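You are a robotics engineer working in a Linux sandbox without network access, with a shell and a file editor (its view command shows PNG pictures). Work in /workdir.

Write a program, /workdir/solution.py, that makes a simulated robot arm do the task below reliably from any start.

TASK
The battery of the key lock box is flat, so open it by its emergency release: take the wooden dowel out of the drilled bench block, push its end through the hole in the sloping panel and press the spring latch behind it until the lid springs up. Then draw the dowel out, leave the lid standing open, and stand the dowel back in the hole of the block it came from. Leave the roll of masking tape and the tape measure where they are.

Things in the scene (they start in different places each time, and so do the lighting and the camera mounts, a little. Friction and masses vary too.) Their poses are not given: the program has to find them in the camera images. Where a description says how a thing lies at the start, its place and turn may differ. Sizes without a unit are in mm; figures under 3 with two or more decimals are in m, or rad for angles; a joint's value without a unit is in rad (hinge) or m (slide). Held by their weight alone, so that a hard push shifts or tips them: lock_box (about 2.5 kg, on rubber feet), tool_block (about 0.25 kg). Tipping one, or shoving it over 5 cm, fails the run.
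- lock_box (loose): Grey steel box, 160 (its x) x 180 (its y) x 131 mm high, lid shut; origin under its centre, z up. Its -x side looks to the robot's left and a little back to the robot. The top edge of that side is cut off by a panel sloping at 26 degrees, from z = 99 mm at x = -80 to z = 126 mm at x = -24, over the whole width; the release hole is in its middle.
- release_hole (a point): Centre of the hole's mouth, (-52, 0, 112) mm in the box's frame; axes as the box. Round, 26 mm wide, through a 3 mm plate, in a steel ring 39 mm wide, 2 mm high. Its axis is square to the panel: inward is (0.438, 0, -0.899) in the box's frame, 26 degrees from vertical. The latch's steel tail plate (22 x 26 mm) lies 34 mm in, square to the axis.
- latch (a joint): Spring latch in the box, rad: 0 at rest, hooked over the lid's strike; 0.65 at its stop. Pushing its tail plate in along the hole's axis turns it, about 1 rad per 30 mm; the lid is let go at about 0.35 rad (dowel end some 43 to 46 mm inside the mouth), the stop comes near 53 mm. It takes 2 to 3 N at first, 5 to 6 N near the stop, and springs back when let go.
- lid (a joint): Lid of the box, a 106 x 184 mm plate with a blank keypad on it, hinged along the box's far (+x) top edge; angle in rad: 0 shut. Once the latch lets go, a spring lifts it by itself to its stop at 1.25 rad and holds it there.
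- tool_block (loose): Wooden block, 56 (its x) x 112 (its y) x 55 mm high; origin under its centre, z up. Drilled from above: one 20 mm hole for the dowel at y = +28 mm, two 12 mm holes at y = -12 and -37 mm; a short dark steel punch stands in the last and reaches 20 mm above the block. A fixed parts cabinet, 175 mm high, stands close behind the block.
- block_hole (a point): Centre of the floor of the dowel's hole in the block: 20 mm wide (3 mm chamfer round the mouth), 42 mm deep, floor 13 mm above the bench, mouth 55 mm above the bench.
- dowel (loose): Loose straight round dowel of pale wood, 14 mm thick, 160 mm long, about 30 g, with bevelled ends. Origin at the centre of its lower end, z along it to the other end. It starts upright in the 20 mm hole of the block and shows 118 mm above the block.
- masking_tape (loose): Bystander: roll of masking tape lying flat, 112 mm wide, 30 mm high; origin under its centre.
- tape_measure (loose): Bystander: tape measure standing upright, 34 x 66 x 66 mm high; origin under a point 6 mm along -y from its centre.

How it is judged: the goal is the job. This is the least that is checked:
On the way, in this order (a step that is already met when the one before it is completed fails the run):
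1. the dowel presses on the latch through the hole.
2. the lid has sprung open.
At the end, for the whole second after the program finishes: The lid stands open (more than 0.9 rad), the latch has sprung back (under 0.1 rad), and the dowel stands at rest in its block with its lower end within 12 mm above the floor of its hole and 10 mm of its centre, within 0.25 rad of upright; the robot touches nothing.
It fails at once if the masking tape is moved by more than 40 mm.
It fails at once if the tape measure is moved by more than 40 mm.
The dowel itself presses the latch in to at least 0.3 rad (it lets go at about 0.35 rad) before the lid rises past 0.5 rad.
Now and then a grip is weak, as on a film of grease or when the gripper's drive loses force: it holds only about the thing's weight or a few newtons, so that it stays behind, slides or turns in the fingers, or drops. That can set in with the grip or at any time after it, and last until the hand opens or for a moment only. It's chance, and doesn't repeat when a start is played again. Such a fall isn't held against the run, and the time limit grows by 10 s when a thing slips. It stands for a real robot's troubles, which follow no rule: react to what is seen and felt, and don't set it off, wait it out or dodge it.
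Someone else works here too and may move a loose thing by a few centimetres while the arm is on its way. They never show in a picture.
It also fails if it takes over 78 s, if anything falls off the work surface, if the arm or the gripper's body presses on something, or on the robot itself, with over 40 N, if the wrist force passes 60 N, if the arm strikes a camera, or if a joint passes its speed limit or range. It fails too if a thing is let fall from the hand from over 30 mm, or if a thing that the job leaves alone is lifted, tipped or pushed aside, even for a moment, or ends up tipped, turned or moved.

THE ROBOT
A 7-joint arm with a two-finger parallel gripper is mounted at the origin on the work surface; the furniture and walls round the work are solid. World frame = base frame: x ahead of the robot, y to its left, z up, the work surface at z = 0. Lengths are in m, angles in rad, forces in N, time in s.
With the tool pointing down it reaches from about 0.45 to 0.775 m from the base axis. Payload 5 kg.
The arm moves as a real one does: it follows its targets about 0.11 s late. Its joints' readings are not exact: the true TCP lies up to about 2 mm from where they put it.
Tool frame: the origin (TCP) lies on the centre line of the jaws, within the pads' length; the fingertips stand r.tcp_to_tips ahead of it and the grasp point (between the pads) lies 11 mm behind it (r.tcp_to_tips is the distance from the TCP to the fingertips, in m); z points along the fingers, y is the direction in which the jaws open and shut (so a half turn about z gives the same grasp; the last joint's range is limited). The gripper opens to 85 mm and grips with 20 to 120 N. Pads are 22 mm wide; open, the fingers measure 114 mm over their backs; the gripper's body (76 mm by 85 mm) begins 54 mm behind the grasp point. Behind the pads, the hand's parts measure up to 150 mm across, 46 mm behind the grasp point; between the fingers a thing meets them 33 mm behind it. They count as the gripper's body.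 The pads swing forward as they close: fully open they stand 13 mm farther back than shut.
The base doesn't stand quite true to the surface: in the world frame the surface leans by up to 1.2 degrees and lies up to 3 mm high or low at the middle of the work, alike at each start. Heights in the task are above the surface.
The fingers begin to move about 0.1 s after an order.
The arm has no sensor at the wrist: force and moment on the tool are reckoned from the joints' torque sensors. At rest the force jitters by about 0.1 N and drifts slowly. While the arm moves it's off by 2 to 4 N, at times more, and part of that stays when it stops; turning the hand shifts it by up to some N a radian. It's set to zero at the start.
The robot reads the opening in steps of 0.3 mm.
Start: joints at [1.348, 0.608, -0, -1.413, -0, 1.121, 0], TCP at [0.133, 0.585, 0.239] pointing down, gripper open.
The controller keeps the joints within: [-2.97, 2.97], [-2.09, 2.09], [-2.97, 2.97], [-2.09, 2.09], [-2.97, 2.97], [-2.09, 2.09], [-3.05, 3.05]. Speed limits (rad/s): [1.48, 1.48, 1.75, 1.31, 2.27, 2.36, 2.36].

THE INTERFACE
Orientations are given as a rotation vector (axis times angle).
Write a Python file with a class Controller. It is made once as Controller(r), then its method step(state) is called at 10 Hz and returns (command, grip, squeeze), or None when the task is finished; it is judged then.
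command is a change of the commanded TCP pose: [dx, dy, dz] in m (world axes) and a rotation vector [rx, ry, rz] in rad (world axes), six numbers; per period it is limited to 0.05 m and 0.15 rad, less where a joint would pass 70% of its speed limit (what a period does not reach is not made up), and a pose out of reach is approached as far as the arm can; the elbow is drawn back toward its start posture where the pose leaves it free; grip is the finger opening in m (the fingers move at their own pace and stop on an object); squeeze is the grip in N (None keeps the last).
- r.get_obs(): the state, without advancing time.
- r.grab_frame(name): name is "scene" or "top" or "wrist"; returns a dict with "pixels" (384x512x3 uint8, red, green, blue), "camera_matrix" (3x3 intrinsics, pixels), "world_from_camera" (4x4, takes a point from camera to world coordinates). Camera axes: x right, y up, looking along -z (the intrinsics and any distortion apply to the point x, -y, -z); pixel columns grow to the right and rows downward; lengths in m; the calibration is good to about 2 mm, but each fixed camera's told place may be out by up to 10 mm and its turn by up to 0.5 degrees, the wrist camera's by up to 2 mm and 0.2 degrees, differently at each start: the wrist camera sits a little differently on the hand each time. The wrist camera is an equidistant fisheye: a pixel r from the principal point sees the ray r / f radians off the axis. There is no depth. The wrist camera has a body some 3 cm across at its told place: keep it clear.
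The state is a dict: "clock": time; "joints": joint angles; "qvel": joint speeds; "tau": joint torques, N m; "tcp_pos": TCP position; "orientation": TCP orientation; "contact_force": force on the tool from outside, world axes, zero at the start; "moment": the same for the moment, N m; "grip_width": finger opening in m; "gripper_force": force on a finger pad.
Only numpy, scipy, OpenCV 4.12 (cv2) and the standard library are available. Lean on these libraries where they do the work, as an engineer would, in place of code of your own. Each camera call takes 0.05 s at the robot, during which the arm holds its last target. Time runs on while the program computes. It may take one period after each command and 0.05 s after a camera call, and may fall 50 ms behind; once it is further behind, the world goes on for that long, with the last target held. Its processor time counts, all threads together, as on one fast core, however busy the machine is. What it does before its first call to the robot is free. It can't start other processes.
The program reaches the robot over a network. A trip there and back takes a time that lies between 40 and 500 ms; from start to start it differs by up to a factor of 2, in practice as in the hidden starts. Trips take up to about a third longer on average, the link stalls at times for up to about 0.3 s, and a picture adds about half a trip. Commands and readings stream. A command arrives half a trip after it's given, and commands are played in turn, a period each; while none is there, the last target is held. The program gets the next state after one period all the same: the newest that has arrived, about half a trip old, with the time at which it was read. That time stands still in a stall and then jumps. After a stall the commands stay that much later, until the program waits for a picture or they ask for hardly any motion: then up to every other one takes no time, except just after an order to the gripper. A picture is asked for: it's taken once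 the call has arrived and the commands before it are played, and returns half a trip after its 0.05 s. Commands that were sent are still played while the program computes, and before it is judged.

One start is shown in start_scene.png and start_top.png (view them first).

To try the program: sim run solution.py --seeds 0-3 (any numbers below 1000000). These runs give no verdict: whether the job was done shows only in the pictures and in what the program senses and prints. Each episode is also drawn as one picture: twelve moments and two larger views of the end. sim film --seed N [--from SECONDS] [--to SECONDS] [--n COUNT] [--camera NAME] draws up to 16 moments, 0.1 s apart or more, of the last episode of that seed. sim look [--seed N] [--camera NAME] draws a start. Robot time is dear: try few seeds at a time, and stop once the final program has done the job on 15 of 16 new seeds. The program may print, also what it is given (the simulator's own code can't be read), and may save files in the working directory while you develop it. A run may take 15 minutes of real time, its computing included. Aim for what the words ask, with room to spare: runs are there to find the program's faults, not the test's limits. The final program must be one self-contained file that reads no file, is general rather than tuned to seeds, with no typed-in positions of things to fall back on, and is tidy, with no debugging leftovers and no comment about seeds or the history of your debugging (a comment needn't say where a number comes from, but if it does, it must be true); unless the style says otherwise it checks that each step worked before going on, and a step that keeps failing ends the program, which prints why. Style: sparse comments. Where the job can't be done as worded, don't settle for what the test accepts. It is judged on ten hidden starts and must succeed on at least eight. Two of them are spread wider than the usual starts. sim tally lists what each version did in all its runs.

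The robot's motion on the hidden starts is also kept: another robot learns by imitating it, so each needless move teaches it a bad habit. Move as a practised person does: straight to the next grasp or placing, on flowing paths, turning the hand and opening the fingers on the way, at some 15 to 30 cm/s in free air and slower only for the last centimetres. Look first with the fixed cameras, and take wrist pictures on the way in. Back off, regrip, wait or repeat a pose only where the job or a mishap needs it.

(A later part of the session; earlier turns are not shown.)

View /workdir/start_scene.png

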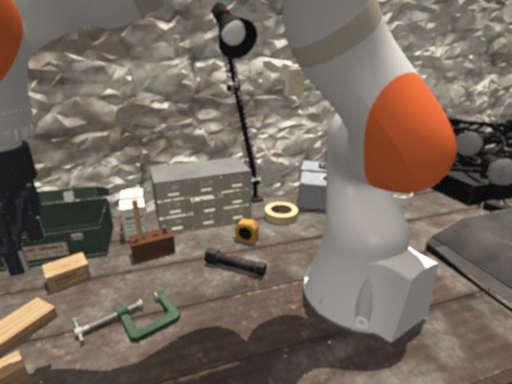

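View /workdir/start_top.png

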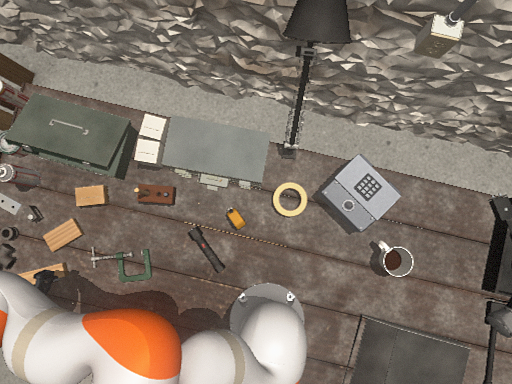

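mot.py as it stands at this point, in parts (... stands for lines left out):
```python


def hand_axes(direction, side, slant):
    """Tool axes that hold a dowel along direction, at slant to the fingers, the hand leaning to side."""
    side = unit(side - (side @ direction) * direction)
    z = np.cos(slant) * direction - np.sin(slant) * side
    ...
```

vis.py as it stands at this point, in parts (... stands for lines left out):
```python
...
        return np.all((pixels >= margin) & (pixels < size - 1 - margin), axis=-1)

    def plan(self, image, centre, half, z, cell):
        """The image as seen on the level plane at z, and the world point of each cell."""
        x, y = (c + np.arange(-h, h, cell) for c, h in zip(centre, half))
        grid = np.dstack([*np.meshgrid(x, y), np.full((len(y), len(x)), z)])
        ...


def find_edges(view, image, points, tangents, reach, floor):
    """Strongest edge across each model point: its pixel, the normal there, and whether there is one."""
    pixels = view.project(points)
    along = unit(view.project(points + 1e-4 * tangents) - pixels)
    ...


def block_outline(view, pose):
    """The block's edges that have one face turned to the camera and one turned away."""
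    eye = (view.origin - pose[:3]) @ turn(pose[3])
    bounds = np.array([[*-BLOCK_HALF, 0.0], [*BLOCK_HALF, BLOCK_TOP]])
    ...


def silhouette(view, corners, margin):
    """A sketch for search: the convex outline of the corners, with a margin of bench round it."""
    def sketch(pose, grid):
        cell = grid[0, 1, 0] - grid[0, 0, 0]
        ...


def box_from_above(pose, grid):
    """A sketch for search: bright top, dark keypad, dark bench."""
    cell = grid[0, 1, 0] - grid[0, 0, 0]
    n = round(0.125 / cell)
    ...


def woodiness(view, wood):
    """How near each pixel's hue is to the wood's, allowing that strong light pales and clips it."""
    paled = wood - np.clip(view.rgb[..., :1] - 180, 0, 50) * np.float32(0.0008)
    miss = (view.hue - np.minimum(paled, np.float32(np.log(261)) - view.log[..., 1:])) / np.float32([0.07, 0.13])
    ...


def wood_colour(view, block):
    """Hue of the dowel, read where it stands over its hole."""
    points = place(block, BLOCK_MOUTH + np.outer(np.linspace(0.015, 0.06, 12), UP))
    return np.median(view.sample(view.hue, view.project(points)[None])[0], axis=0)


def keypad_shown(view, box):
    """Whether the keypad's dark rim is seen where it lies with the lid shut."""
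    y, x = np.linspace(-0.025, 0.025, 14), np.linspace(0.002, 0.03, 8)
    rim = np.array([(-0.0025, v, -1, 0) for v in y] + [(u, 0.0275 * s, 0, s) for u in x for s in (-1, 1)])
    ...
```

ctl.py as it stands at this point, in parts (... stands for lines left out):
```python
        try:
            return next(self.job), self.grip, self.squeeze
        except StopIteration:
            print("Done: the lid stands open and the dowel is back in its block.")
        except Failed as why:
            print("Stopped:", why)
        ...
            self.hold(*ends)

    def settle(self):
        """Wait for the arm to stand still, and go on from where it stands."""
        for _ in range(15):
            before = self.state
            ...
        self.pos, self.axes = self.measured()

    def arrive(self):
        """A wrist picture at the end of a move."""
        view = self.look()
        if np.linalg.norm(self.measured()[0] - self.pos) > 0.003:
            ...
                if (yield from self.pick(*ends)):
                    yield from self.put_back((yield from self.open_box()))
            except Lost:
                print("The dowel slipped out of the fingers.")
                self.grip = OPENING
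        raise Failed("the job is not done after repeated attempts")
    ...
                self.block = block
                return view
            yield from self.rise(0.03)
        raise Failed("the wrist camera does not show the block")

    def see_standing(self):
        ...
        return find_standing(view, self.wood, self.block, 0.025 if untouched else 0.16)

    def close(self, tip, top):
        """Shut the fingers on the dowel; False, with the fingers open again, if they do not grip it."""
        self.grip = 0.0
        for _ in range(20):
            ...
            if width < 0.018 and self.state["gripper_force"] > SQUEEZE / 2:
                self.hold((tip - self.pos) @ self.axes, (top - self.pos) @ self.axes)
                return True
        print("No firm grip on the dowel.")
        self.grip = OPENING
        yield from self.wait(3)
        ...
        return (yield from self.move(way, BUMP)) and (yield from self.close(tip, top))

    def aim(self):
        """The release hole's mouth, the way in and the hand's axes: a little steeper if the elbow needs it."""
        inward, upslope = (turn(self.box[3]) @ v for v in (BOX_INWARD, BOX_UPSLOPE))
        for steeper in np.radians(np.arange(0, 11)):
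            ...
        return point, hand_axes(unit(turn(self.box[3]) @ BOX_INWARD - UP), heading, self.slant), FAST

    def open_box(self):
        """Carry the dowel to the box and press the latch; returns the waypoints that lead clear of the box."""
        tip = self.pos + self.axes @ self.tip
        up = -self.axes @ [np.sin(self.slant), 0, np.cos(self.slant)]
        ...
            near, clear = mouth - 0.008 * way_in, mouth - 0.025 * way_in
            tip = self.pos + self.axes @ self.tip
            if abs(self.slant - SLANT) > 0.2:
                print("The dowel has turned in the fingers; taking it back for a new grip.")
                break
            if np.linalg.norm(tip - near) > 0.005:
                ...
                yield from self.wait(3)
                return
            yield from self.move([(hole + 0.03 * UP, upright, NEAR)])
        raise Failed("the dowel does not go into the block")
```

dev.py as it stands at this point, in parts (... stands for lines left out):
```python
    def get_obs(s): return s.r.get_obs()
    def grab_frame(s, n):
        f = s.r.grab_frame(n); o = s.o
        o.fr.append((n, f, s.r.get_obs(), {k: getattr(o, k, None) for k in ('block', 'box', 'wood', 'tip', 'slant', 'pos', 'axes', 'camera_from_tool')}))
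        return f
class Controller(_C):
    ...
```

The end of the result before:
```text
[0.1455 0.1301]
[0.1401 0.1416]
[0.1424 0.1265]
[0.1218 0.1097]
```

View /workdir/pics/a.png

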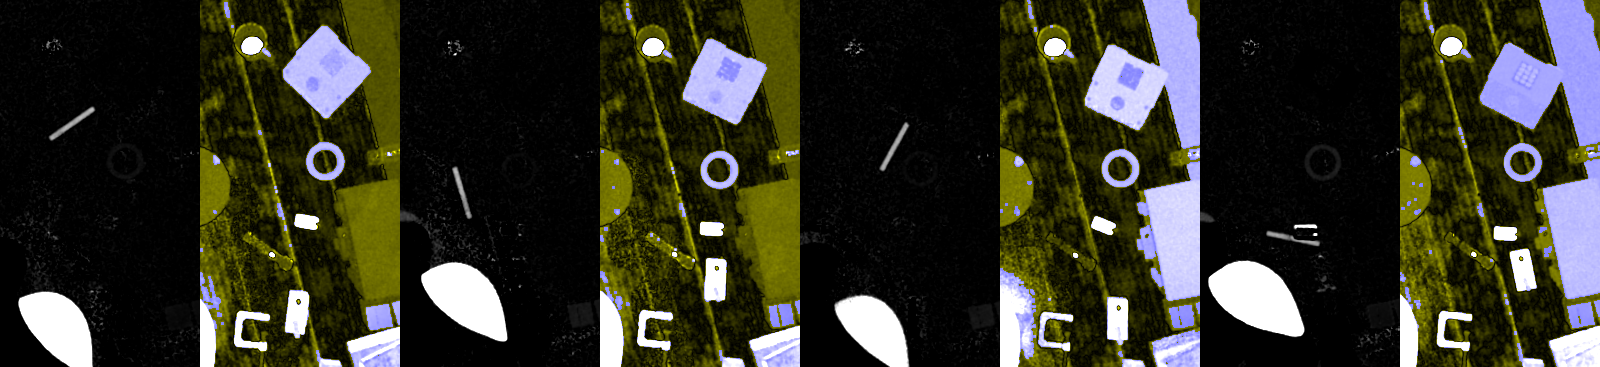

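```bash
cd /workdir; cat > solution.py <<'E'
"""Open the key lock box by pressing its release latch with the dowel, then put the dowel back.

The release hole leans towards the robot, too close for a hand in line with the dowel, so the
dowel is held at a slant to the fingers. The top camera finds the things roughly; the wrist camera
measures them, and the dowel in the hand, on each approach. Poses are (x, y, z, yaw). The dowel's
tip is the end that goes into the holes, its top the end that is gripped.
"""
import itertools

import cv2
import numpy as np
from scipy.optimize import least_squares
from scipy.spatial.transform import Rotation, Slerp

cv2.setNumThreads(1)

UP, LEFT = np.array([0.0, 0.0, 1.0]), np.array([0.0, 1.0, 0.0])

DOWEL_LEN, DOWEL_R = 0.160, 0.007
BLOCK_TOP, BLOCK_DEPTH = 0.055, 0.042
BLOCK_BOUNDS = np.array([[-0.028, -0.056, 0.0], [0.028, 0.056, BLOCK_TOP]])
BLOCK_MOUTH = np.array([0.0, 0.028, BLOCK_TOP])
BOX_TOP = 0.131
BOX_MOUTH = np.array([-0.052, 0.0, 0.1125])
BOX_INWARD, BOX_UPSLOPE = np.array([0.438, 0.0, -0.899]), np.array([0.899, 0.0, 0.438])

WORK_CENTRE, WORK_HALF = (0.40, 0.0), (0.35, 0.7)  # the area ahead of the robot that is searched
SHOULDER, WRIST_TO_TCP = np.array([0.0, 0.0, 0.36]), 0.292
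LEAST_REACH = 0.428  # shoulder to wrist; the elbow's range ends at 0.412
GRASP_POINT = np.array([0.0, 0.0, -0.011])
FINGER_POINTS = np.array(list(itertools.product((-0.011, 0.011), (-0.03, 0.03), (0.006, -0.02))))
BODY_POINTS = np.array([
    *itertools.product((-0.02, 0.02), (-0.062, 0.062), (-0.057,)),
    *itertools.product((-0.04, 0.0, 0.04), (-0.04, 0.0, 0.04), (-0.065, -0.1, -0.14)),
    *itertools.product((0.087,), (0.01, 0.04), (-0.12, -0.15)),
    *itertools.product((-0.06, 0.06), (-0.06, 0.0, 0.06), (-0.19, -0.24, -0.29))])

PERIOD = 0.1
FAST, NEAR, SLOW, CREEP = 0.28, 0.14, 0.05, 0.015
ACCEL, SPIN, BLEND = 0.6, 1.25, 0.05
BUMP, TOUCH = 13.0, 8.0
OPENING, SQUEEZE = 0.045, 20.0  # a light grip lets the dowel give way in a knock
SLANT, GRIP_FROM_TOP = np.radians(37), 0.021
PRESS_DEPTH = 0.049
TRIES = 3


# Geometry

def unit(v):
    return v / np.linalg.norm(v, axis=-1, keepdims=True)


def turn(yaw):
    return Rotation.from_euler("z", yaw).as_matrix()


def azimuth(v):
    return np.arctan2(v[1], v[0])


def wrap(angle):
    return (angle + np.pi) % (2 * np.pi) - np.pi


def place(pose, points):
    return points @ turn(pose[3]).T + pose[:3]


def lattice(*ranges):
    return np.stack(np.meshgrid(*ranges), axis=-1).reshape(-1, len(ranges))


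def line(a, b, step=0.004):
    """Rows of point and tangent along a straight edge."""
    a, b = np.array(a, float), np.array(b, float)
    n = int(np.linalg.norm(b - a) / step)
    return np.hstack([a + np.outer((np.arange(n) + 0.5) / n, b - a), np.tile(unit(b - a), (n, 1))])


def arc(centre, radius, u, v, angles):
    c, s = np.cos(angles)[:, None], np.sin(angles)[:, None]
    return np.hstack([centre + radius * (c * u + s * v), c * v - s * u])


def hand_axes(direction, side, slant):
    """Tool axes that hold a dowel along direction, at slant to the fingers, the hand leaning to side."""
    side = unit(side - (side @ direction) * direction)
    z = np.cos(slant) * direction - np.sin(slant) * side
    x = np.sin(slant) * direction + np.cos(slant) * side
    return np.column_stack([x, np.cross(z, x), z])


def wrist(pos, axes):
    """The arm's wrist as seen from its shoulder."""
    return pos - WRIST_TO_TCP * axes[:, 2] - SHOULDER


def trajectory(points, axes, speeds):
    """Point, axes and the leg's speed limit for each period of a path with rounded corners."""
    knots, speeds = np.column_stack([points, np.arange(len(points))]), np.array([*speeds, speeds[-1]])
    legs = np.linalg.norm(np.diff(points, axis=0), axis=1) + 1e-9
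    t = np.linspace(0, 1, 60, endpoint=False)[:, None]
    pieces, last = [], knots[0]
    for i in range(1, len(knots) - 1):
        before, after = (knots[i] + (knots[j] - knots[i]) * min(BLEND / legs[min(i, j)], 0.5) for j in (i - 1, i + 1))
        pieces += [last + t * (before - last), (1 - t) ** 2 * before + 2 * t * (1 - t) * knots[i] + t ** 2 * after]
        last = after
    path = np.vstack(pieces + [last + t * (knots[-1] - last), knots[-1]])
    path = path[np.r_[True, np.diff(path[:, 3]) > 1e-9]]
    slerp = Slerp(knots[:, 3], Rotation.from_matrix(axes))
    turns, chords = slerp(path[:, 3]), np.diff(path[:, :3], axis=0)
    lengths = np.linalg.norm(chords, axis=1) + 1e-12
    angles = (turns[1:] * turns[:-1].inv()).magnitude() + 1e-12
    steps = np.maximum(lengths, 0.15 * angles)
    limit = np.minimum(speeds[path[:-1, 3].astype(int)], SPIN * steps / angles)
    bend = np.linalg.norm(np.diff(chords / lengths[:, None], axis=0), axis=1) * 2 / (steps[1:] + steps[:-1])
    speed = np.r_[0, np.minimum(limit[1:], np.sqrt(1.5 * ACCEL / (bend + 1e-6))), 0]
    for i in range(len(steps)):
        speed[i + 1] = min(speed[i + 1], np.sqrt(speed[i] ** 2 + 2 * ACCEL * steps[i]))
    for i in reversed(range(len(steps))):
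        speed[i] = min(speed[i], np.sqrt(speed[i + 1] ** 2 + 2 * ACCEL * steps[i]))
    times = np.r_[0, np.cumsum(2 * steps / (speed[1:] + speed[:-1]))]
    ticks = np.linspace(0, times[-1], int(np.ceil(times[-1] / PERIOD)) + 1)[1:]
    poses = np.column_stack([np.interp(ticks, times, column) for column in path.T])
    return zip(poses[:, :3], slerp(poses[:, 3]).as_matrix(), speeds[poses[:, 3].astype(int)])


# Fitting models to pictures

class View:
    """One picture with its camera model; a wrist picture also knows the tool's pose."""

    def __init__(self, frame, camera_from_tool=None):
        self.rgb = frame["pixels"].astype(np.float32)
        self.log = np.log(cv2.GaussianBlur(self.rgb, (0, 0), 0.7) + 6)
        self.hue = self.log[..., :2] - self.log[..., 1:]  # log R/G and log G/B hardly show shadows
        self.red = np.ascontiguousarray(self.hue[..., 0])
        k, t = np.asarray(frame["camera_matrix"]), np.asarray(frame["world_from_camera"])
        self.focal, self.centre = np.diag(k)[:2], k[:2, 2]
        self.origin, self.axes = t[:3, 3], t[:3, :3] * [1, -1, -1]
        self.fisheye = camera_from_tool is not None
        self.tool = t @ camera_from_tool if self.fisheye else None

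    def project(self, points):
        c = (points - self.origin) @ self.axes
        if not self.fisheye:
            return c[..., :2] / c[..., 2:] * self.focal + self.centre
        rho = np.hypot(c[..., :1], c[..., 1:2]) + 1e-12
        return c[..., :2] * np.arctan2(rho, c[..., 2:]) / rho * self.focal + self.centre

    def to_plane(self, points, z):
        rays = points - self.origin
        return self.origin + rays * (z - self.origin[2]) / rays[..., 2:]

    def inside(self, pixels, margin=0):
        size = np.array(self.red.shape[::-1])
        return np.all((pixels >= margin) & (pixels < size - 1 - margin), axis=-1)

    def plan(self, image, centre, half, z, cell):
        """The image as seen on the level plane at z, and the world point of each cell."""
        x, y = (c + np.arange(-h, h, cell) for c, h in zip(centre, half))
        grid = np.dstack([*np.meshgrid(x, y), np.full((len(y), len(x)), z)])
        return sample(image, self.project(grid)), grid


def sample(image, pixels):
    pixels = pixels.astype(np.float32)
    return cv2.remap(image, pixels[..., 0], pixels[..., 1], cv2.INTER_LINEAR, borderMode=cv2.BORDER_REPLICATE)


def search(view, image, z, centre, half, yaws, sketch, cell):
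    """Slide sketch(pose, grid) over the plan view; returns the best pose and its score."""
    plan, grid = view.plan(image, centre, half, z, cell)
    matches = []
    for yaw in yaws:
        pose = np.r_[centre, 0.0, yaw]
        drawn, drawn_at = sketch(pose, grid, cell)
        _, score, _, found_at = cv2.minMaxLoc(cv2.matchTemplate(plan, drawn, cv2.TM_CCOEFF_NORMED))
        matches.append((pose + cell * np.r_[np.subtract(found_at, drawn_at), 0, 0], score))
    return max(matches, key=lambda match: match[1])


def silhouette(view, corners, margin):
    """A sketch for search: the convex outline of the corners, with a margin of bench round it."""
    def sketch(pose, grid, cell):
        cells = (view.to_plane(place(pose, corners), grid[0, 0, 2]) - grid[0, 0])[:, :2] / cell
        low = np.floor(cells.min(axis=0) - margin / cell).astype(int)
        size = np.ceil(cells.max(axis=0) + margin / cell).astype(int) - low
        drawn = np.zeros(size[::-1], np.float32)
        cv2.fillConvexPoly(drawn, cv2.convexHull(np.round(16 * (cells - low)).astype(np.int32)), 1.0, shift=4)
        return drawn, low
    return sketch


def find_edges(view, image, edges, reach, floor):
    """Strongest edge across each model point: its pixel, the normal there, and whether there is one."""
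    pixels = view.project(edges[:, :3])
    along = unit(view.project(edges[:, :3] + 1e-4 * edges[:, 3:]) - pixels)
    normals = along[:, ::-1] * [1, -1]
    offsets = np.arange(-reach - 1, reach + 1.1, 0.5)
    across = pixels[:, None] + offsets[:, None] * normals[:, None]
    profile = np.atleast_3d(sum(sample(image, across + k * along[:, None]) for k in (-1, 0, 1)) / 3)
    slope = np.linalg.norm(profile[:, 2:] - profile[:, :-2], axis=2)
    offsets = offsets[1:-1]
    peak = (slope[:, 1:-1] >= slope[:, :-2]) & (slope[:, 1:-1] >= slope[:, 2:])
    best = 1 + np.argmax(slope[:, 1:-1] * peak * np.exp(-0.7 * (offsets[1:-1] / reach) ** 2), axis=1)
    a, b, c = (slope[np.arange(len(edges)), best + k] for k in (-1, 0, 1))
    shift = offsets[best] + 0.25 * np.clip((a - c) / np.minimum(a - 2 * b + c, -1e-9), -1, 1)
    return pixels + shift[:, None] * normals, normals, peak.any(axis=1) & (b > floor) & view.inside(pixels, 3)


def fit_edges(view, image, model, start, spread, reaches, floor):
    """Fit the edges model(x) to the image; returns x and the share of points that lie on an edge."""
    x, spread = np.array(start, float), np.array(spread)
    for reach in reaches:
        pixels, normals, found = find_edges(view, image, model(x), reach, floor)

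        def miss(x):
            return np.sum((view.project(model(x)[:, :3]) - pixels) * normals, axis=1)

        here = miss(x)
        slopes = np.column_stack([(miss(x + step) - here) / 0.01 for step in np.diag(0.01 * spread)])
        a, b = np.vstack([slopes[found], np.eye(len(x))]), np.r_[here[found], (x - start) / spread]
        x = x + spread * least_squares(lambda d: a @ d + b, np.zeros(len(x)), lambda d: a.copy(), loss="cauchy",
                                       f_scale=max(reach / 4, 0.5), max_nfev=12).x
    return x, np.sum(found & (np.abs(miss(x)) < 1.0)) / max(view.inside(pixels, 3).sum(), len(found) / 2)


def rigid(edges):
    return lambda pose: np.hstack([place(pose, edges[:, :3]), edges[:, 3:] @ turn(pose[3]).T])


# The block and the box; each finder returns None if it does not see its thing

def block_outline(view, pose):
    """The block's edges that have one face turned to the camera and one turned away."""
    eye = (view.origin - pose[:3]) @ turn(pose[3])
    facing = np.array([eye < BLOCK_BOUNDS[0], eye > BLOCK_BOUNDS[1]])
    edges = []
    for (i, j), (a, b) in itertools.product(((0, 1), (1, 2), (2, 0)), np.ndindex(2, 2)):
        if facing[a, i] != facing[b, j]:
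            ends = BLOCK_BOUNDS.copy()
            ends[:, i], ends[:, j] = BLOCK_BOUNDS[a, i], BLOCK_BOUNDS[b, j]
            edges.append(line(*ends, 0.003))
    return np.vstack(edges)


def find_block(view, near=None):
    if near is None:
        centre, half, yaws = WORK_CENTRE, WORK_HALF, np.radians(np.arange(-60, 61, 12))
        spread, stages = (0.03, 0.03, 1e-4, 0.3), [(view.red, (3, 2), 0.05)]
    else:
        centre, half, yaws = near[:2], (0.16, 0.2), near[3] + np.radians(np.arange(-24, 25, 8))
        spread, stages = (0.03, 0.03, 0.005, 0.3), [(view.red, (8, 3), 0.02), (view.rgb, (2,), 2)]
    red = np.clip(view.red - np.median(view.red), 0.1, 0.45)
    pose, _ = search(view, red, BLOCK_TOP, centre, half, yaws, silhouette(view, lattice(*BLOCK_BOUNDS.T), 0.018), 0.004)
    shares = []
    for image, reaches, floor in stages:
        pose, share = fit_edges(view, image, rigid(block_outline(view, pose)), pose, spread, reaches, floor)
        shares.append(share)
    return pose if max(shares) > 0.5 else None


BOX_CORNERS = np.array([(x, y, z) for y in (-0.091, 0.091)
                        for x, z in ((-0.08, 0.099), (-0.026, BOX_TOP), (0.08, BOX_TOP))])
BOX_OUTLINE = np.vstack([
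    line((-0.08, -0.09, 0.099), (-0.08, 0.09, 0.099)),
    *(line((-0.08, y, 0.099), (-0.03, y, 0.123)) for y in (-0.09, 0.09)),
    *(line((-0.024, y, 0.130), (0.08, y, 0.130)) for y in (-0.092, 0.092))])
BOX_BACK = line((0.08, -0.092, BOX_TOP), (0.08, 0.092, BOX_TOP))
BOX_RING = arc(BOX_MOUTH - 0.002 * BOX_INWARD, 0.0195, BOX_UPSLOPE, LEFT, np.radians(np.arange(0, 360, 10)))


def box_from_above(pose, grid, cell):
    """A sketch for search: bright top, dark keypad, dark bench."""
    n = round(0.125 / cell)
    row, col = len(grid) // 2 - n, grid.shape[1] // 2 - n
    x, y, _ = np.moveaxis((grid[row:row + 2 * n, col:col + 2 * n] - pose[:3]) @ turn(pose[3]), 2, 0)
    top = (np.abs(x) < 0.08) & (np.abs(y) < 0.09)
    keypad = (np.abs(x - 0.029) < 0.032) & (np.abs(y) < 0.03)
    return (top & ~keypad).astype(np.float32), (col, row)


def keypad_shown(view, box):
    """Whether the keypad's dark rim is seen where it lies with the lid shut."""
    rim = np.array([(-0.0025, y, -1, 0) for y in np.linspace(-0.025, 0.025, 14)]
                   + [(x, 0.0275 * s, 0, s) for x in np.linspace(0.002, 0.03, 8) for s in (-1, 1)])
    flat = rim[:, None, :2] + np.arange(-0.003, 0.0121, 0.0015)[:, None] * rim[:, None, 2:]
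    pixels = view.project(place(box, np.dstack([flat, np.full(flat.shape[:2], BOX_TOP + 0.002)])))
    bright = sample(view.log.mean(axis=2), pixels)
    contrast = (np.median(bright[:, -3:], axis=1) - bright[:, :6].min(axis=1))[view.inside(pixels).all(axis=1)]
    return len(contrast) == 0 or np.mean(contrast > 0.35) > 0.7


def find_shut_box(view):
    dark = cv2.erode(view.log.mean(axis=2), np.ones((3, 3)))
    yaws = np.radians(np.arange(-126, 1, 7))
    pose, _ = search(view, dark, BOX_TOP, WORK_CENTRE, WORK_HALF, yaws, box_from_above, 0.005)
    edges = rigid(np.vstack([BOX_OUTLINE, BOX_BACK]))
    pose, share = fit_edges(view, view.log, edges, pose, (0.03, 0.03, 1e-4, 0.3), (3, 2), 0.05)
    return pose if share > 0.5 and keypad_shown(view, pose) else None


def refine_box(view, near):
    warmth = view.hue.sum(axis=2)
    grey = -np.minimum(warmth, np.percentile(warmth[:len(warmth) // 2], 70))
    yaws = near[3] + np.radians(np.arange(-18, 19, 6))
    pose, _ = search(view, grey, 0.11, near[:2], (0.22, 0.22), yaws, silhouette(view, BOX_CORNERS, 0.015), 0.004)
    spread = (0.03, 0.03, 0.005, 0.3)
    pose, rough = fit_edges(view, warmth, rigid(BOX_OUTLINE), pose, spread, (14, 6, 3), 0.015)
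    pose, fine = fit_edges(view, view.rgb, rigid(np.vstack([BOX_OUTLINE, BOX_RING])), pose, spread, (2,), 2)
    return pose if max(rough, fine) > 0.55 else None


# The dowel; each finder returns its tip and top, or None

def wood_colour(view, block):
    """Hue of the dowel, read where it stands over its hole."""
    points = place(block, BLOCK_MOUTH + np.outer(np.linspace(0.015, 0.06, 12), UP))
    return np.median(sample(view.hue, view.project(points)[None])[0], axis=0)


def woodiness(view, wood):
    """How near each pixel's hue is to the wood's, allowing that strong light pales and clips it."""
    paled = wood - np.clip(view.rgb[..., :1] - 180, 0, 50) * np.float32(0.0008)
    miss = (view.hue - np.minimum(paled, np.float32(np.log(261)) - view.log[..., 1:])) / np.float32([0.07, 0.13])
    return np.minimum(1.5 * np.exp(-miss[..., 0] ** 2 - miss[..., 1] ** 2), 1) * (view.rgb[..., 2] < 225)


def dowel_outline(eye, tip, top, hidden):
    """Outline of the dowel seen from eye, less a hidden length at the tip and what a finger may cover."""
    axis = unit(top - tip)
    side = unit(np.cross(axis, eye - tip))
    front = np.cross(side, axis)
    shaft = tip + np.outer(np.linspace(hidden + 0.006, DOWEL_LEN - 0.04, 14), axis)
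    edges = [np.hstack([shaft + r * side, np.tile(axis, (14, 1))]) for r in (DOWEL_R, -DOWEL_R)]
    for end, out, first in ((top, axis, 0.1), (tip, -axis, -1.0))[:1 if hidden else 2]:
        rim = -front if (eye - end) @ out > 0 else front
        edges.append(arc(end - 0.0007 * out, DOWEL_R - 0.0005, rim, side, np.linspace(first, 1.0, 11)))
    return np.vstack(edges)


def fit_dowel(view, wood, ends, guesses, favour, spread, hidden=0.0):
    """Fit ends(x) -> (tip, top) to the wood-coloured bar, starting from the best of the guesses."""
    tip, top = (end[:, None] for end in ends(guesses))
    axis = unit(top - tip)
    side = unit(np.cross(axis, view.origin - tip))

    def rim_at(end):
        """How far along the axis the end face's rim seems to reach."""
        facing = np.abs(np.sum(unit(view.origin - end) * axis, axis=2))
        return 0.006 * facing / np.sqrt(1.01 - facing ** 2)

    def probe(image, along, across):
        points = tip + axis * np.array(along)[..., None] + side * np.array(across)[..., None]
        return sample(image, view.project(points))

    def at_top(image, beyond):
        return probe(image, DOWEL_LEN + beyond, [0.002, 0.004]).max(axis=1)

    like, rim = woodiness(view, wood), rim_at(top)
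    shaft = np.linspace(hidden + 0.004, DOWEL_LEN - 0.02, 12)
    cover = probe(like, shaft, [-0.003, 0.003] * 6).mean(axis=1)
    score = cover - probe(like, shaft, [-0.011, 0.011] * 6).mean(axis=1) / 2 + favour
    # Other things share the wood's hue, so the top is also told by brightness, flank and lit end face.
    shade = np.percentile(probe(view.rgb, shaft, 0)[np.argmax(score), :, 0], 10)
    like *= np.clip(5 * view.rgb[..., 0] / shade - 2, 0, 1)
    score += 0.1 * (at_top(like, -rim - 0.004) + at_top(like, -0.001) + at_top(like, rim - 0.0015))
    score -= 0.15 * at_top(like, rim + 0.002) + 0.1 * at_top(like, rim + 0.005)
    neck = DOWEL_LEN - np.array([0.002, 0.006, 0.011, 0.016])
    flank = np.linalg.norm(probe(view.rgb, neck, 0.005) - probe(view.rgb, neck, 0.009), axis=2)
    score += 0.4 * np.minimum(flank / 20, 1).mean(axis=1)
    lit_face = at_top(view.log[..., 1], -rim + 0.0015) - at_top(view.log[..., 1], -rim - 0.004)
    score += np.clip(lit_face, 0, 0.25) * at_top(like, 0.0)
    if not hidden:
        score += probe(like, np.array([0.008, 0.003, -0.003, -0.008]) - rim_at(tip), 0) @ [0.1, 0.1, -0.1, -0.1]
    best = np.argmax(score)
    x = guesses[best]
    for image, reaches in ((np.dstack([view.rgb / 3, 100 * like]), (7, 3)), (view.rgb, (1.5,))):
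        x, share = fit_edges(view, image, lambda x: dowel_outline(view.origin, *ends(x), hidden), x, spread, reaches, 3)
    return x if cover[best] > 0.5 and share > 0.4 else None


def find_standing(view, wood, block, most_lean):
    pivot = place(block, BLOCK_MOUTH) - UP * BLOCK_DEPTH / 2

    def ends(x):
        axis = unit(x[..., :2] @ np.eye(2, 3) + UP)
        tip = pivot + x[..., 2:] @ np.eye(2, 3) - axis * BLOCK_DEPTH / 2
        return tip, tip + axis * DOWEL_LEN

    leans = np.arange(-most_lean, most_lean + 0.001, 0.01)
    guesses = lattice(leans, leans, [0], [0])
    x = fit_dowel(view, wood, ends, guesses, -np.linalg.norm(guesses, axis=1), (0.05, 0.05, 5e-4, 5e-4), hidden=0.055)
    return None if x is None else ends(np.clip(x, -most_lean, most_lean))


def find_held(view, wood, last_tip):
    """In the tool frame, however the dowel has slid or turned between the pads."""
    def in_hand(x):
        slant, out, across, beside = np.moveaxis(x[..., None], -2, 0)
        axis = np.sin(slant) * [1, 0, 0] + np.cos(slant) * [0, 0, 1]
        tip = GRASP_POINT + out * axis + across * np.cross([0, 1, 0], axis) + beside * [0, 1, 0]
        return tip, tip - DOWEL_LEN * axis

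    def ends(x):
        return [end @ view.tool[:3, :3].T + view.tool[:3, 3] for end in in_hand(x)]

    guesses = lattice(np.radians(np.arange(0, 80, 0.8)), np.arange(0.116, 0.172, 0.002), [0], [0])
    favour = 0.12 * np.exp(-(np.linalg.norm(in_hand(guesses)[0] - last_tip, axis=1) / 0.004) ** 2)
    x = fit_dowel(view, wood, ends, guesses, favour, (0.1, 0.01, 5e-4, 1e-3))
    return None if x is None else in_hand(x)


def find_fallen(view, before):
    """A yellowish bar on the bench that was not in the earlier top picture."""
    corners = lattice([-DOWEL_LEN / 2, DOWEL_LEN / 2], [-0.005, 0.005], [DOWEL_R])
    gain = np.clip(view.hue[..., 1] - before.hue[..., 1], 0.03, 0.3)
    yaws = np.radians(np.arange(0, 180, 4))
    pose, score = search(view, gain, DOWEL_R, WORK_CENTRE, WORK_HALF, yaws, silhouette(view, corners, 0.012), 0.003)
    return place(pose, lattice([-DOWEL_LEN / 2, DOWEL_LEN / 2], [0], [DOWEL_R])) if score > 0.55 else None


def refine_fallen(view, wood, tip, top):
    middle, along = (tip + top) / 2, unit(tip - top)
    across = np.cross(UP, along)

    def ends(x):
        centre, axis = middle + x[..., :3] @ np.array([along, across, UP]), unit(along + x[..., 3:] * across)
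        return centre + axis * DOWEL_LEN / 2, centre - axis * DOWEL_LEN / 2

    shifts = np.arange(-0.018, 0.019, 0.003)
    x = fit_dowel(view, wood, ends, lattice(shifts, shifts, [0], np.arange(-0.1, 0.11, 0.025)), 0.0,
                  (0.01, 0.01, 0.001, 0.1))
    return None if x is None else ends(x)


def clutter(view, shift):
    """A cautious guess at the height of what stands on the bench, as a function of world points."""
    cell = 0.004
    hue, grid = view.plan(view.hue, WORK_CENTRE, WORK_HALF, 0.0, cell)
    bench = np.median(hue[len(hue) // 3:-len(hue) // 3, hue.shape[1] // 5:hue.shape[1] // 2], axis=(0, 1))
    taken = (np.linalg.norm((cv2.blur(hue, (3, 3)) - bench) / (0.065, 0.16), axis=2) > 1).astype(np.uint8)
    small, large = (cv2.morphologyEx(taken, cv2.MORPH_OPEN, np.ones((n, n))) for n in (3, 21))
    heights = np.maximum(0.07 * cv2.dilate(small, np.ones((3, 3))), 0.24 * cv2.dilate(large, np.ones((9, 9))))
    return lambda points: sample(heights, ((points - shift - grid[0, 0])[None, :, :2]) / cell)[0]


def upright_axes(hole, slant):
    """Tool axes that stand up a dowel held at a large slant, leaning across the arm to spare the wrist."""
    return hand_axes(-UP, turn(azimuth(hole) + 1.3)[:, 0], slant)


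def bench_grasp(tip, top, from_top, slant):
    """TCP and axes that pinch a lying dowel with the fingertips just clear of the bench."""
    axes = hand_axes(unit(tip - top), UP, slant)
    lowest = axes[2] @ (-0.011, 0.0, 0.008)
    return top + from_top * unit(tip - top) + (0.0025 - DOWEL_R - lowest) * UP, axes


def plan_bench_grasp(ends, height_at, hole):
    """The roomiest grasp that the arm can reach and that can stand the dowel in the hole."""
    options = []
    for (tip, top), from_top, slant in itertools.product(
            (ends, ends[::-1]), np.arange(0.02, 0.081, 0.01), np.radians(np.arange(45, 81, 5))):
        pos, axes = bench_grasp(tip, top, from_top, slant)
        reach = min(np.linalg.norm(wrist(pos - back * axes[:, 2], axes)) for back in (0, 0.05, 0.1))
        twist = wrap(azimuth(tip - top) - azimuth(wrist(pos, axes)))
        upright = upright_axes(hole, slant)
        standing = (BODY_POINTS - (tip - pos) @ axes) @ upright[2] + BLOCK_TOP - BLOCK_DEPTH
        fingers, body = (pos + points @ axes.T for points in (FINGER_POINTS, BODY_POINTS))
        room = np.min(body[:, 2] - height_at(body))
        if (reach > LEAST_REACH and abs(twist) < 3.0 and standing.min() > 0.06 and room > 0.005
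                and not height_at(fingers).any()):
            options.append((min(room, 0.025) - 0.1 * from_top - 0.01 * slant, (tip, top, from_top, slant)))
    return max(options, key=lambda option: option[0])[1] if options else None


class Failed(Exception):
    pass


class Lost(Exception):
    """The fingers have closed on nothing."""


class Controller:
    def __init__(self, r):
        self.r = r
        self.job = self.run()
        self.state = self.pos = self.axes = None  # pos and axes are the commanded pose
        self.grip, self.squeeze = OPENING, SQUEEZE
        self.block = self.box = self.wood = None
        self.tip = self.slant = None  # of the held dowel, in the tool frame
        self.firm, self.slipped = True, False
        self.lid_open = False

    def step(self, state):
        self.state = state
        try:
            return next(self.job), self.grip, self.squeeze
        except StopIteration:
            print("Done: the lid stands open and the dowel is back in its block.")
        except Failed as why:
            print("Stopped:", why)
        return None

    # Sensing and moving

    def measured(self):
        return np.array(self.state["tcp_pos"]), Rotation.from_rotvec(self.state["orientation"]).as_matrix()

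    def force(self):
        return np.array(self.state["contact_force"])

    def lead(self):
        """The point of the tool frame that follows the paths."""
        return GRASP_POINT if self.tip is None else self.tip

    def here(self):
        return self.pos + self.axes @ self.lead()

    def hold(self, tip, top):
        self.tip, self.slant = tip, np.arctan2(tip[0] - top[0], tip[2] - top[2])

    def check_hold(self):
        if self.tip is None:
            return
        if self.state["grip_width"] < 0.008:
            raise Lost
        firm = self.state["gripper_force"] > SQUEEZE / 2
        self.slipped |= self.firm and not firm
        self.firm = firm

    def command(self, pos, axes):
        change = np.r_[pos - self.pos, Rotation.from_matrix(axes @ self.axes.T).as_rotvec()]
        self.pos, self.axes = pos, axes
        return change

    def wait(self, periods):
        for _ in range(periods):
            self.check_hold()
            yield np.zeros(6)

    def move(self, way, guarded=False):
        """Follow waypoints (point, axes, speed); a guarded move gives way and returns False on a bump or slip."""
        lead, start = self.lead(), self.force()
        points, axes, speeds = zip(*way)
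        for point, turned, speed in trajectory(np.array([self.here(), *points]), [self.axes, *axes], speeds):
            self.check_hold()
            push = self.force() - start
            creeping = speed <= CREEP
            if guarded and (np.linalg.norm(push) > (TOUCH if creeping else BUMP) or creeping and self.slipped):
                pos, turned = self.measured()
                yield self.command(pos - 0.004 * unit(points[-1] - self.here() + 1e-9), turned)
                return False
            yield self.command(point - turned @ lead, turned)
        return True

    def shift(self, offset):
        yield from self.move([(self.here() + offset, self.axes, NEAR)])

    def settle(self):
        """Wait for the arm to stand still, and go on from where it stands."""
        for _ in range(15):
            before = self.state
            yield from self.wait(1)
            if self.state["clock"] > before["clock"] and np.linalg.norm(self.measured()[0] - before["tcp_pos"]) < 3e-4:
                break
        self.pos, self.axes = self.measured()

    def look(self):
        """A wrist picture at the end of a move."""
        view = View(self.r.grab_frame("wrist"), self.camera_from_tool)
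        self.state = self.r.get_obs()
        if np.linalg.norm(self.measured()[0] - self.pos) > 0.003:
            yield from self.settle()
        return view

    def see_held(self, view):
        self.check_hold()
        ends = find_held(view, self.wood, self.tip)
        if ends is not None:
            self.hold(*ends)
        self.slipped = False

    def see_block(self):
        for _ in range(TRIES):
            view = yield from self.look()
            block = find_block(view, self.block)
            if block is not None:
                self.block = block
                return view
            yield from self.shift(0.03 * UP)
        raise Failed("the wrist camera does not show the block")

    def close(self, tip, top):
        """Shut the fingers on the dowel; False, with the fingers open again, if they do not grip it."""
        self.grip = 0.0
        for _ in range(20):
            yield from self.wait(1)
            if self.state["grip_width"] < 0.008:
                break
            if self.state["grip_width"] < 0.018 and self.state["gripper_force"] > SQUEEZE / 2:
                self.hold((tip - self.pos) @ self.axes, (top - self.pos) @ self.axes)
                self.firm, self.slipped = True, False
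                return True
        print("No firm grip on the dowel.")
        yield from self.release()
        return False

    def release(self):
        self.grip, self.squeeze, self.tip = OPENING, SQUEEZE, None
        yield from self.wait(3)

    # The job

    def run(self):
        self.survey()
        for _ in range(2 * TRIES):
            try:
                ends = yield from self.inspect_block()
                if ends is None:
                    yield from self.retrieve()
                elif self.lid_open and find_shut_box(View(self.r.grab_frame("top"))) is None:
                    return
                elif (yield from self.pick(*ends)):
                    way_out = yield from self.open_box()
                    yield from self.put_back(way_out)
            except Lost:
                print("The dowel slipped out of the fingers.")
                self.grip, self.squeeze, self.tip = OPENING, SQUEEZE, None
                yield from self.shift(0.03 * UP)
        raise Failed("the job is still not done after repeated attempts")

    def survey(self):
        self.pos, self.axes = self.measured()
        tool = np.block([[self.axes, self.pos[:, None]], [np.zeros(3), 1]])
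        self.camera_from_tool = np.linalg.solve(self.r.grab_frame("wrist")["world_from_camera"], tool)
        for _ in range(TRIES):
            self.overview = View(self.r.grab_frame("top"))
            self.block, self.box = find_block(self.overview), find_shut_box(self.overview)
            if self.block is not None and self.box is not None:
                return
        raise Failed("the top camera does not show the block and the shut box")

    def hole(self):
        return place(self.block, BLOCK_MOUTH)

    def inspect_block(self):
        """Bring the open hand over the dowel's hole and see whether the dowel stands in it."""
        above = self.hole() + (DOWEL_LEN - BLOCK_DEPTH + 0.045) * UP + 0.025 * LEFT
        yield from self.move([*self.swing(azimuth(above), np.pi / 2), (above, hand_axes(-UP, LEFT, SLANT), FAST)])
        rough = self.block
        view = yield from self.see_block()
        untouched = self.wood is None
        if untouched:
            self.wood, self.top_error = wood_colour(view, self.block), (self.block - rough)[:3]
        return find_standing(view, self.wood, self.block, 0.025 if untouched else 0.16)

    def pick(self, tip, top):
        down = unit(tip - top)
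        axes, grasp = hand_axes(down, LEFT, SLANT), top + GRIP_FROM_TOP * down
        way = [(grasp - 0.04 * down + 0.012 * LEFT, axes, NEAR), (grasp, axes, 0.1)]
        return (yield from self.move(way, guarded=True)) and (yield from self.close(tip, top))

    def aim(self):
        """The release hole's mouth, the way in and the hand's axes: a little steeper if the elbow needs it."""
        inward, upslope = (turn(self.box[3]) @ v for v in (BOX_INWARD, BOX_UPSLOPE))
        for steeper in np.radians(np.arange(0, 11)):
            way_in = np.cos(steeper) * inward - np.sin(steeper) * upslope
            mouth = place(self.box, BOX_MOUTH) + 0.015 * (inward - way_in / np.cos(steeper))
            axes = hand_axes(way_in, upslope, self.slant)
            if np.linalg.norm(wrist(mouth + PRESS_DEPTH * way_in - axes @ self.tip, axes)) > LEAST_REACH:
                break
        return mouth, way_in, axes

    def halfway(self):
        point = (self.hole() + place(self.box, BOX_MOUTH)) / 2 + 0.065 * UP
        side = turn((np.pi / 2 + self.box[3]) / 2)[:, 0]
        return point, hand_axes(unit(turn(self.box[3]) @ BOX_INWARD - UP), side, self.slant), FAST

    def open_box(self):
        """Carry the dowel to the box and press the latch; returns the waypoints that lead clear of the box."""
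        self.lid_open = False
        tip, up = self.here(), -self.axes @ [np.sin(self.slant), 0, np.cos(self.slant)]
        mouth, way_in, axes = self.aim()
        # The first stop is higher than the lid, the second as close as is safe if the box is being moved.
        yield from self.move([(tip + 0.05 * up, self.axes, NEAR), (tip + 0.115 * up, self.axes, FAST),
                              self.halfway(), (mouth - 0.035 * way_in, axes, FAST)])
        for _ in range(3 * TRIES):
            view = yield from self.look()
            self.see_held(view)
            if abs(self.slant - SLANT) > 0.2:
                print("The dowel has turned in the fingers; taking it back for a new grip.")
                break
            box = refine_box(view, self.box)
            if box is None:
                yield from self.shift(0.03 * UP)
                continue
            self.box = box
            mouth, way_in, axes = self.aim()
            near, gap = mouth - 0.017 * way_in, (mouth - self.here()) @ way_in
            if np.linalg.norm(self.here() - near) > 0.006:
                back = [(self.here() - (0.017 - gap) * way_in, self.axes, NEAR)] if gap < 0.012 else []
                yield from self.move([*back, (near, axes, NEAR)])
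            elif (yield from self.press(mouth, way_in, axes)):
                return [(mouth, axes, NEAR), (mouth - 0.05 * way_in, axes, FAST)]
            else:
                print("The dowel slipped or met something short of the latch.")
                yield from self.move([(near, axes, NEAR)])
        return [(self.here() + 0.04 * UP, self.axes, NEAR)]

    def press(self, mouth, way_in, axes):
        """Press the latch, and further while the lid stays shut and nothing resists; False if not got in."""
        start = self.force()
        way = [(mouth + depth * way_in, axes, speed)
               for depth, speed in ((-0.008, CREEP), (0.003, CREEP), (PRESS_DEPTH, SLOW))]
        if not (yield from self.move(way, guarded=True)) and (self.here() - mouth) @ way_in < 0.03:
            return False
        for extra in range(5):
            if extra:
                yield from self.move([(self.here() + 0.005 * way_in, axes, SLOW)])
            yield from self.wait(3)
            self.lid_open = not keypad_shown((yield from self.look()), self.box)
            if self.lid_open or np.linalg.norm(self.force() - start) > BUMP:
                break
        if not self.lid_open:
            print("The lid stays shut; taking the dowel back for a new grip.")
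        return True

    def put_back(self, way_out):
        upright = hand_axes(-UP, LEFT, self.slant)
        yield from self.move([*way_out, self.halfway(), (self.hole() + 0.07 * UP, upright, FAST),
                              (self.hole() + 0.03 * UP, upright, NEAR)])
        for _ in range(TRIES + 1):
            slant = self.slant
            self.see_held((yield from self.see_block()))
            upright = hand_axes(-UP, LEFT, self.slant)
            if abs(self.slant - slant) < 0.07 and (yield from self.insert(upright)):
                return
            yield from self.move([(self.hole() + 0.03 * UP, upright, NEAR)])
        raise Failed("the dowel does not go into the block")

    def insert(self, axes):
        """Lower the dowel to just above the hole's floor and let go; False if it does not get there."""
        way = [(self.hole() + height * UP, axes, speed)
               for height, speed in ((0.006, NEAR), (-0.005, CREEP), (0.003 - BLOCK_DEPTH, SLOW))]
        if not (yield from self.move(way, guarded=True)) and self.here()[2] > self.hole()[2] - 0.025:
            return False
        yield from self.wait(1)
        yield from self.release()
        return True

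    # A fallen dowel

    def swing(self, bearing, heading):
        """High waypoints that take the hand round the base and turn it, within the last joint's range."""
        bearing_now = azimuth(wrist(self.pos, self.axes))
        heading_now = bearing_now + wrap(azimuth(self.axes[:, 1]) + np.pi / 2 - bearing_now)
        count = int(np.ceil(abs(heading - heading_now) / 0.9))
        way = []
        for b, h in np.linspace((bearing_now, heading_now), (bearing, heading), count + 1)[1:-1]:
            axes = hand_axes(-UP, turn(h)[:, 0], 0.0)
            way.append((turn(b) @ [0.43, 0.0, 0.29] + axes @ (self.lead() - GRASP_POINT), axes, FAST))
        return way

    def retrieve(self):
        """Pick the dowel up from the bench and stand it in the block."""
        ends = find_fallen(View(self.r.grab_frame("top")), self.overview)
        if ends is None:
            raise Failed("the dowel is neither in the block nor to be seen on the bench")
        plan = plan_bench_grasp(ends + self.top_error, clutter(self.overview, self.top_error), self.hole())
        if plan is None:
            raise Failed("the fallen dowel lies out of reach or too close to other things")
        tip, top, from_top, slant = plan
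        pos, axes = bench_grasp(*plan)
        bearing, above = azimuth(wrist(pos, axes)), pos - 0.11 * axes[:, 2]
        yield from self.move([*self.swing(bearing, bearing + wrap(azimuth(tip - top) - bearing)),
                              (above + 0.15 * UP - 0.06 * axes[:, 2] * [1, 1, 0], axes, FAST), (above, axes, NEAR)])
        ends = refine_fallen((yield from self.look()), self.wood, tip, top)
        held = False
        if ends is not None:
            pos, axes = bench_grasp(*ends, from_top, slant)
            grasp, self.squeeze = pos + axes @ GRASP_POINT, 2 * SQUEEZE
            way = [(grasp - back * axes[:, 2], axes, speed)
                   for back, speed in ((0.05, NEAR), (0.008, SLOW), (0.0, CREEP))]
            held = (yield from self.move(way, guarded=True)) and (yield from self.close(*ends))
        up = above + axes @ (self.lead() - GRASP_POINT)
        way = [(self.here() + 0.01 * UP, axes, SLOW), (up, axes, NEAR),
               (up + 0.15 * UP - 0.06 * axes[:, 2] * [1, 1, 0], axes, FAST)]
        if not held:
            yield from self.move(way)
            return
        upright = upright_axes(self.hole(), self.slant)
        way += self.swing(azimuth(self.hole()), azimuth(upright[:, 1]) % (2 * np.pi) + np.pi / 2 - 2 * np.pi * (upright[1, 1] < 0))
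        yield from self.move([*way, (self.hole() + 0.1 * UP, upright, FAST), (self.hole() + 0.03 * UP, upright, NEAR)])
        yield from self.settle()
        if not (yield from self.insert(upright)):
            raise Failed("the fallen dowel does not go into the block")
        clear = self.here() - 0.06 * unit(upright[:, 2] * [1, 1, 0])
        yield from self.move([(clear, upright, NEAR), (clear + (0.22 - clear[2]) * UP, upright, NEAR)])
E
python3 - <<'E'
s=open('/workdir/solution.py').read()
s=s.replace("azimuth(upright[:, 1]) % (2 * np.pi) + np.pi / 2 - 2 * np.pi * (upright[1, 1] < 0))","azimuth(upright[:, 1]) + np.pi / 2)")
open('/workdir/solution.py','w').write(s)
s=open('/workdir/dev.py').read()
s=s.replace("'camera_from_tool')","'camera_from_tool', 'top_error')")
open('/workdir/dev.py','w').write(s)
E
cat > t18.py <<'E'
import pickle,glob,time
from solution import *
np.set_printoptions(precision=3,suppress=True,linewidth=200)
worst=0
for n in sorted(glob.glob('d/f_*')):
    log,fr,_=pickle.load(open(n,'rb'));W=lambda i:View(fr[i][1],fr[i][3]['camera_from_tool'])
    v=View(fr[1][1]);b=find_block(v);x=find_shut_box(v);b2=find_block(W(2),b);w=wood_colour(W(2),b2);e=find_standing(W(2),w,b2,.025)
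    print(n,np.abs(b2-fr[3][3]['block']).max().round(4),np.abs(refine_box(W(3),x)-fr[4][3]['box']).max().round(4),np.abs(find_held(W(3),w,fr[3][3]['tip'])[0]-fr[4][3]['tip']).max().round(4),unit(e[1]-e[0]),find_shut_box(View(fr[-1][1])),find_fallen(View(fr[-1][1]),v))
for n in sorted(glob.glob('d/x_*'))[1:]:
    log,fr,_=pickle.load(open(n,'rb'));t=[View(f[1]) for f in fr if f[0]=='top']
    err=(fr[3][3]['block']-find_block(t[0]))[:3];t0=time.process_time()
    e=find_fallen(t[1],t[0]);p=plan_bench_grasp(e+err,clutter(t[0],err),place(fr[3][3]['block'],BLOCK_MOUTH))
    print(n,e.ravel(),p,round(time.process_time()-t0,2))
E
python3 t18.py
```

```text
d/f_141543.pkl 0.0 0.0 0.0 [-0.017 -0.009  1.   ] None None
d/f_141797.pkl 0.0 0.0 0.0 [-0.008 -0.024  1.   ] None [[ 0.493 -0.32   0.007]
 [ 0.385 -0.202  0.007]]
d/f_142466.pkl 0.0 0.0 0.0 [-0.01  -0.009  1.   ] None [[ 0.736 -0.128  0.007]
 [ 0.58  -0.094  0.007]]
d/f_143062.pkl 0.0002 0.0 0.0 [-0.011 -0.008  1.   ] None [[ 0.363 -0.447  0.007]
 [ 0.485 -0.345  0.007]]
d/f_143065.pkl 0.0 0.0 0.0 [-0.007 -0.008  1.   ] None None
d/f_143100.pkl 0.0 0.0 0.0 [-0.006 -0.013  1.   ] None [[ 0.345 -0.459  0.007]
 [ 0.467 -0.357  0.007]]
d/f_143846.pkl 0.0 0.0 0.0 [-0.015 -0.015  1.   ] None None
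d/f_144031.pkl 0.0 0.0 0.0 [-0.013 -0.002  1.   ] None [[ 0.356 -0.417  0.007]
 [ 0.276 -0.279  0.007]]
d/f_144058.pkl 0.0 0.0 0.0 [-0.01   0.004  1.   ] None [[ 0.5   -0.336  0.007]
 [ 0.402 -0.21   0.007]]
d/f_144859.pkl 0.0 0.0 0.0 [-0.011 -0.003  1.   ] None [[ 0.351 -0.477  0.007]
 [ 0.473 -0.375  0.007]]
d/f_144891.pkl 0.0 0.0 0.0 [-0.014 -0.012  1.   ] None [[ 0.514 -0.342  0.007]
 [ 0.424 -0.21   0.007]]
d/f_145105.pkl 0.0 0.0 0.0 [-0.014 -0.009  1.   ] None [[ 0.357 -0.441  0.007]
 [ 0.287 -0.297  0.007]]
d/x_141177.pkl [ 0.309 -0.227  0.007  0.179 -0.133  0.007] None 0.17
d/x_143248.pkl [ 0.189 -0.052  0.007  0.239  0.1    0.007] None 0.14
d/x_143774.pkl [ 0.35  -0.177  0.007  0.27  -0.039  0.007] None 0.14
d/x_144164.pkl [0.229 0.148 0.007 0.385 0.182 0.007] None 0.15
```

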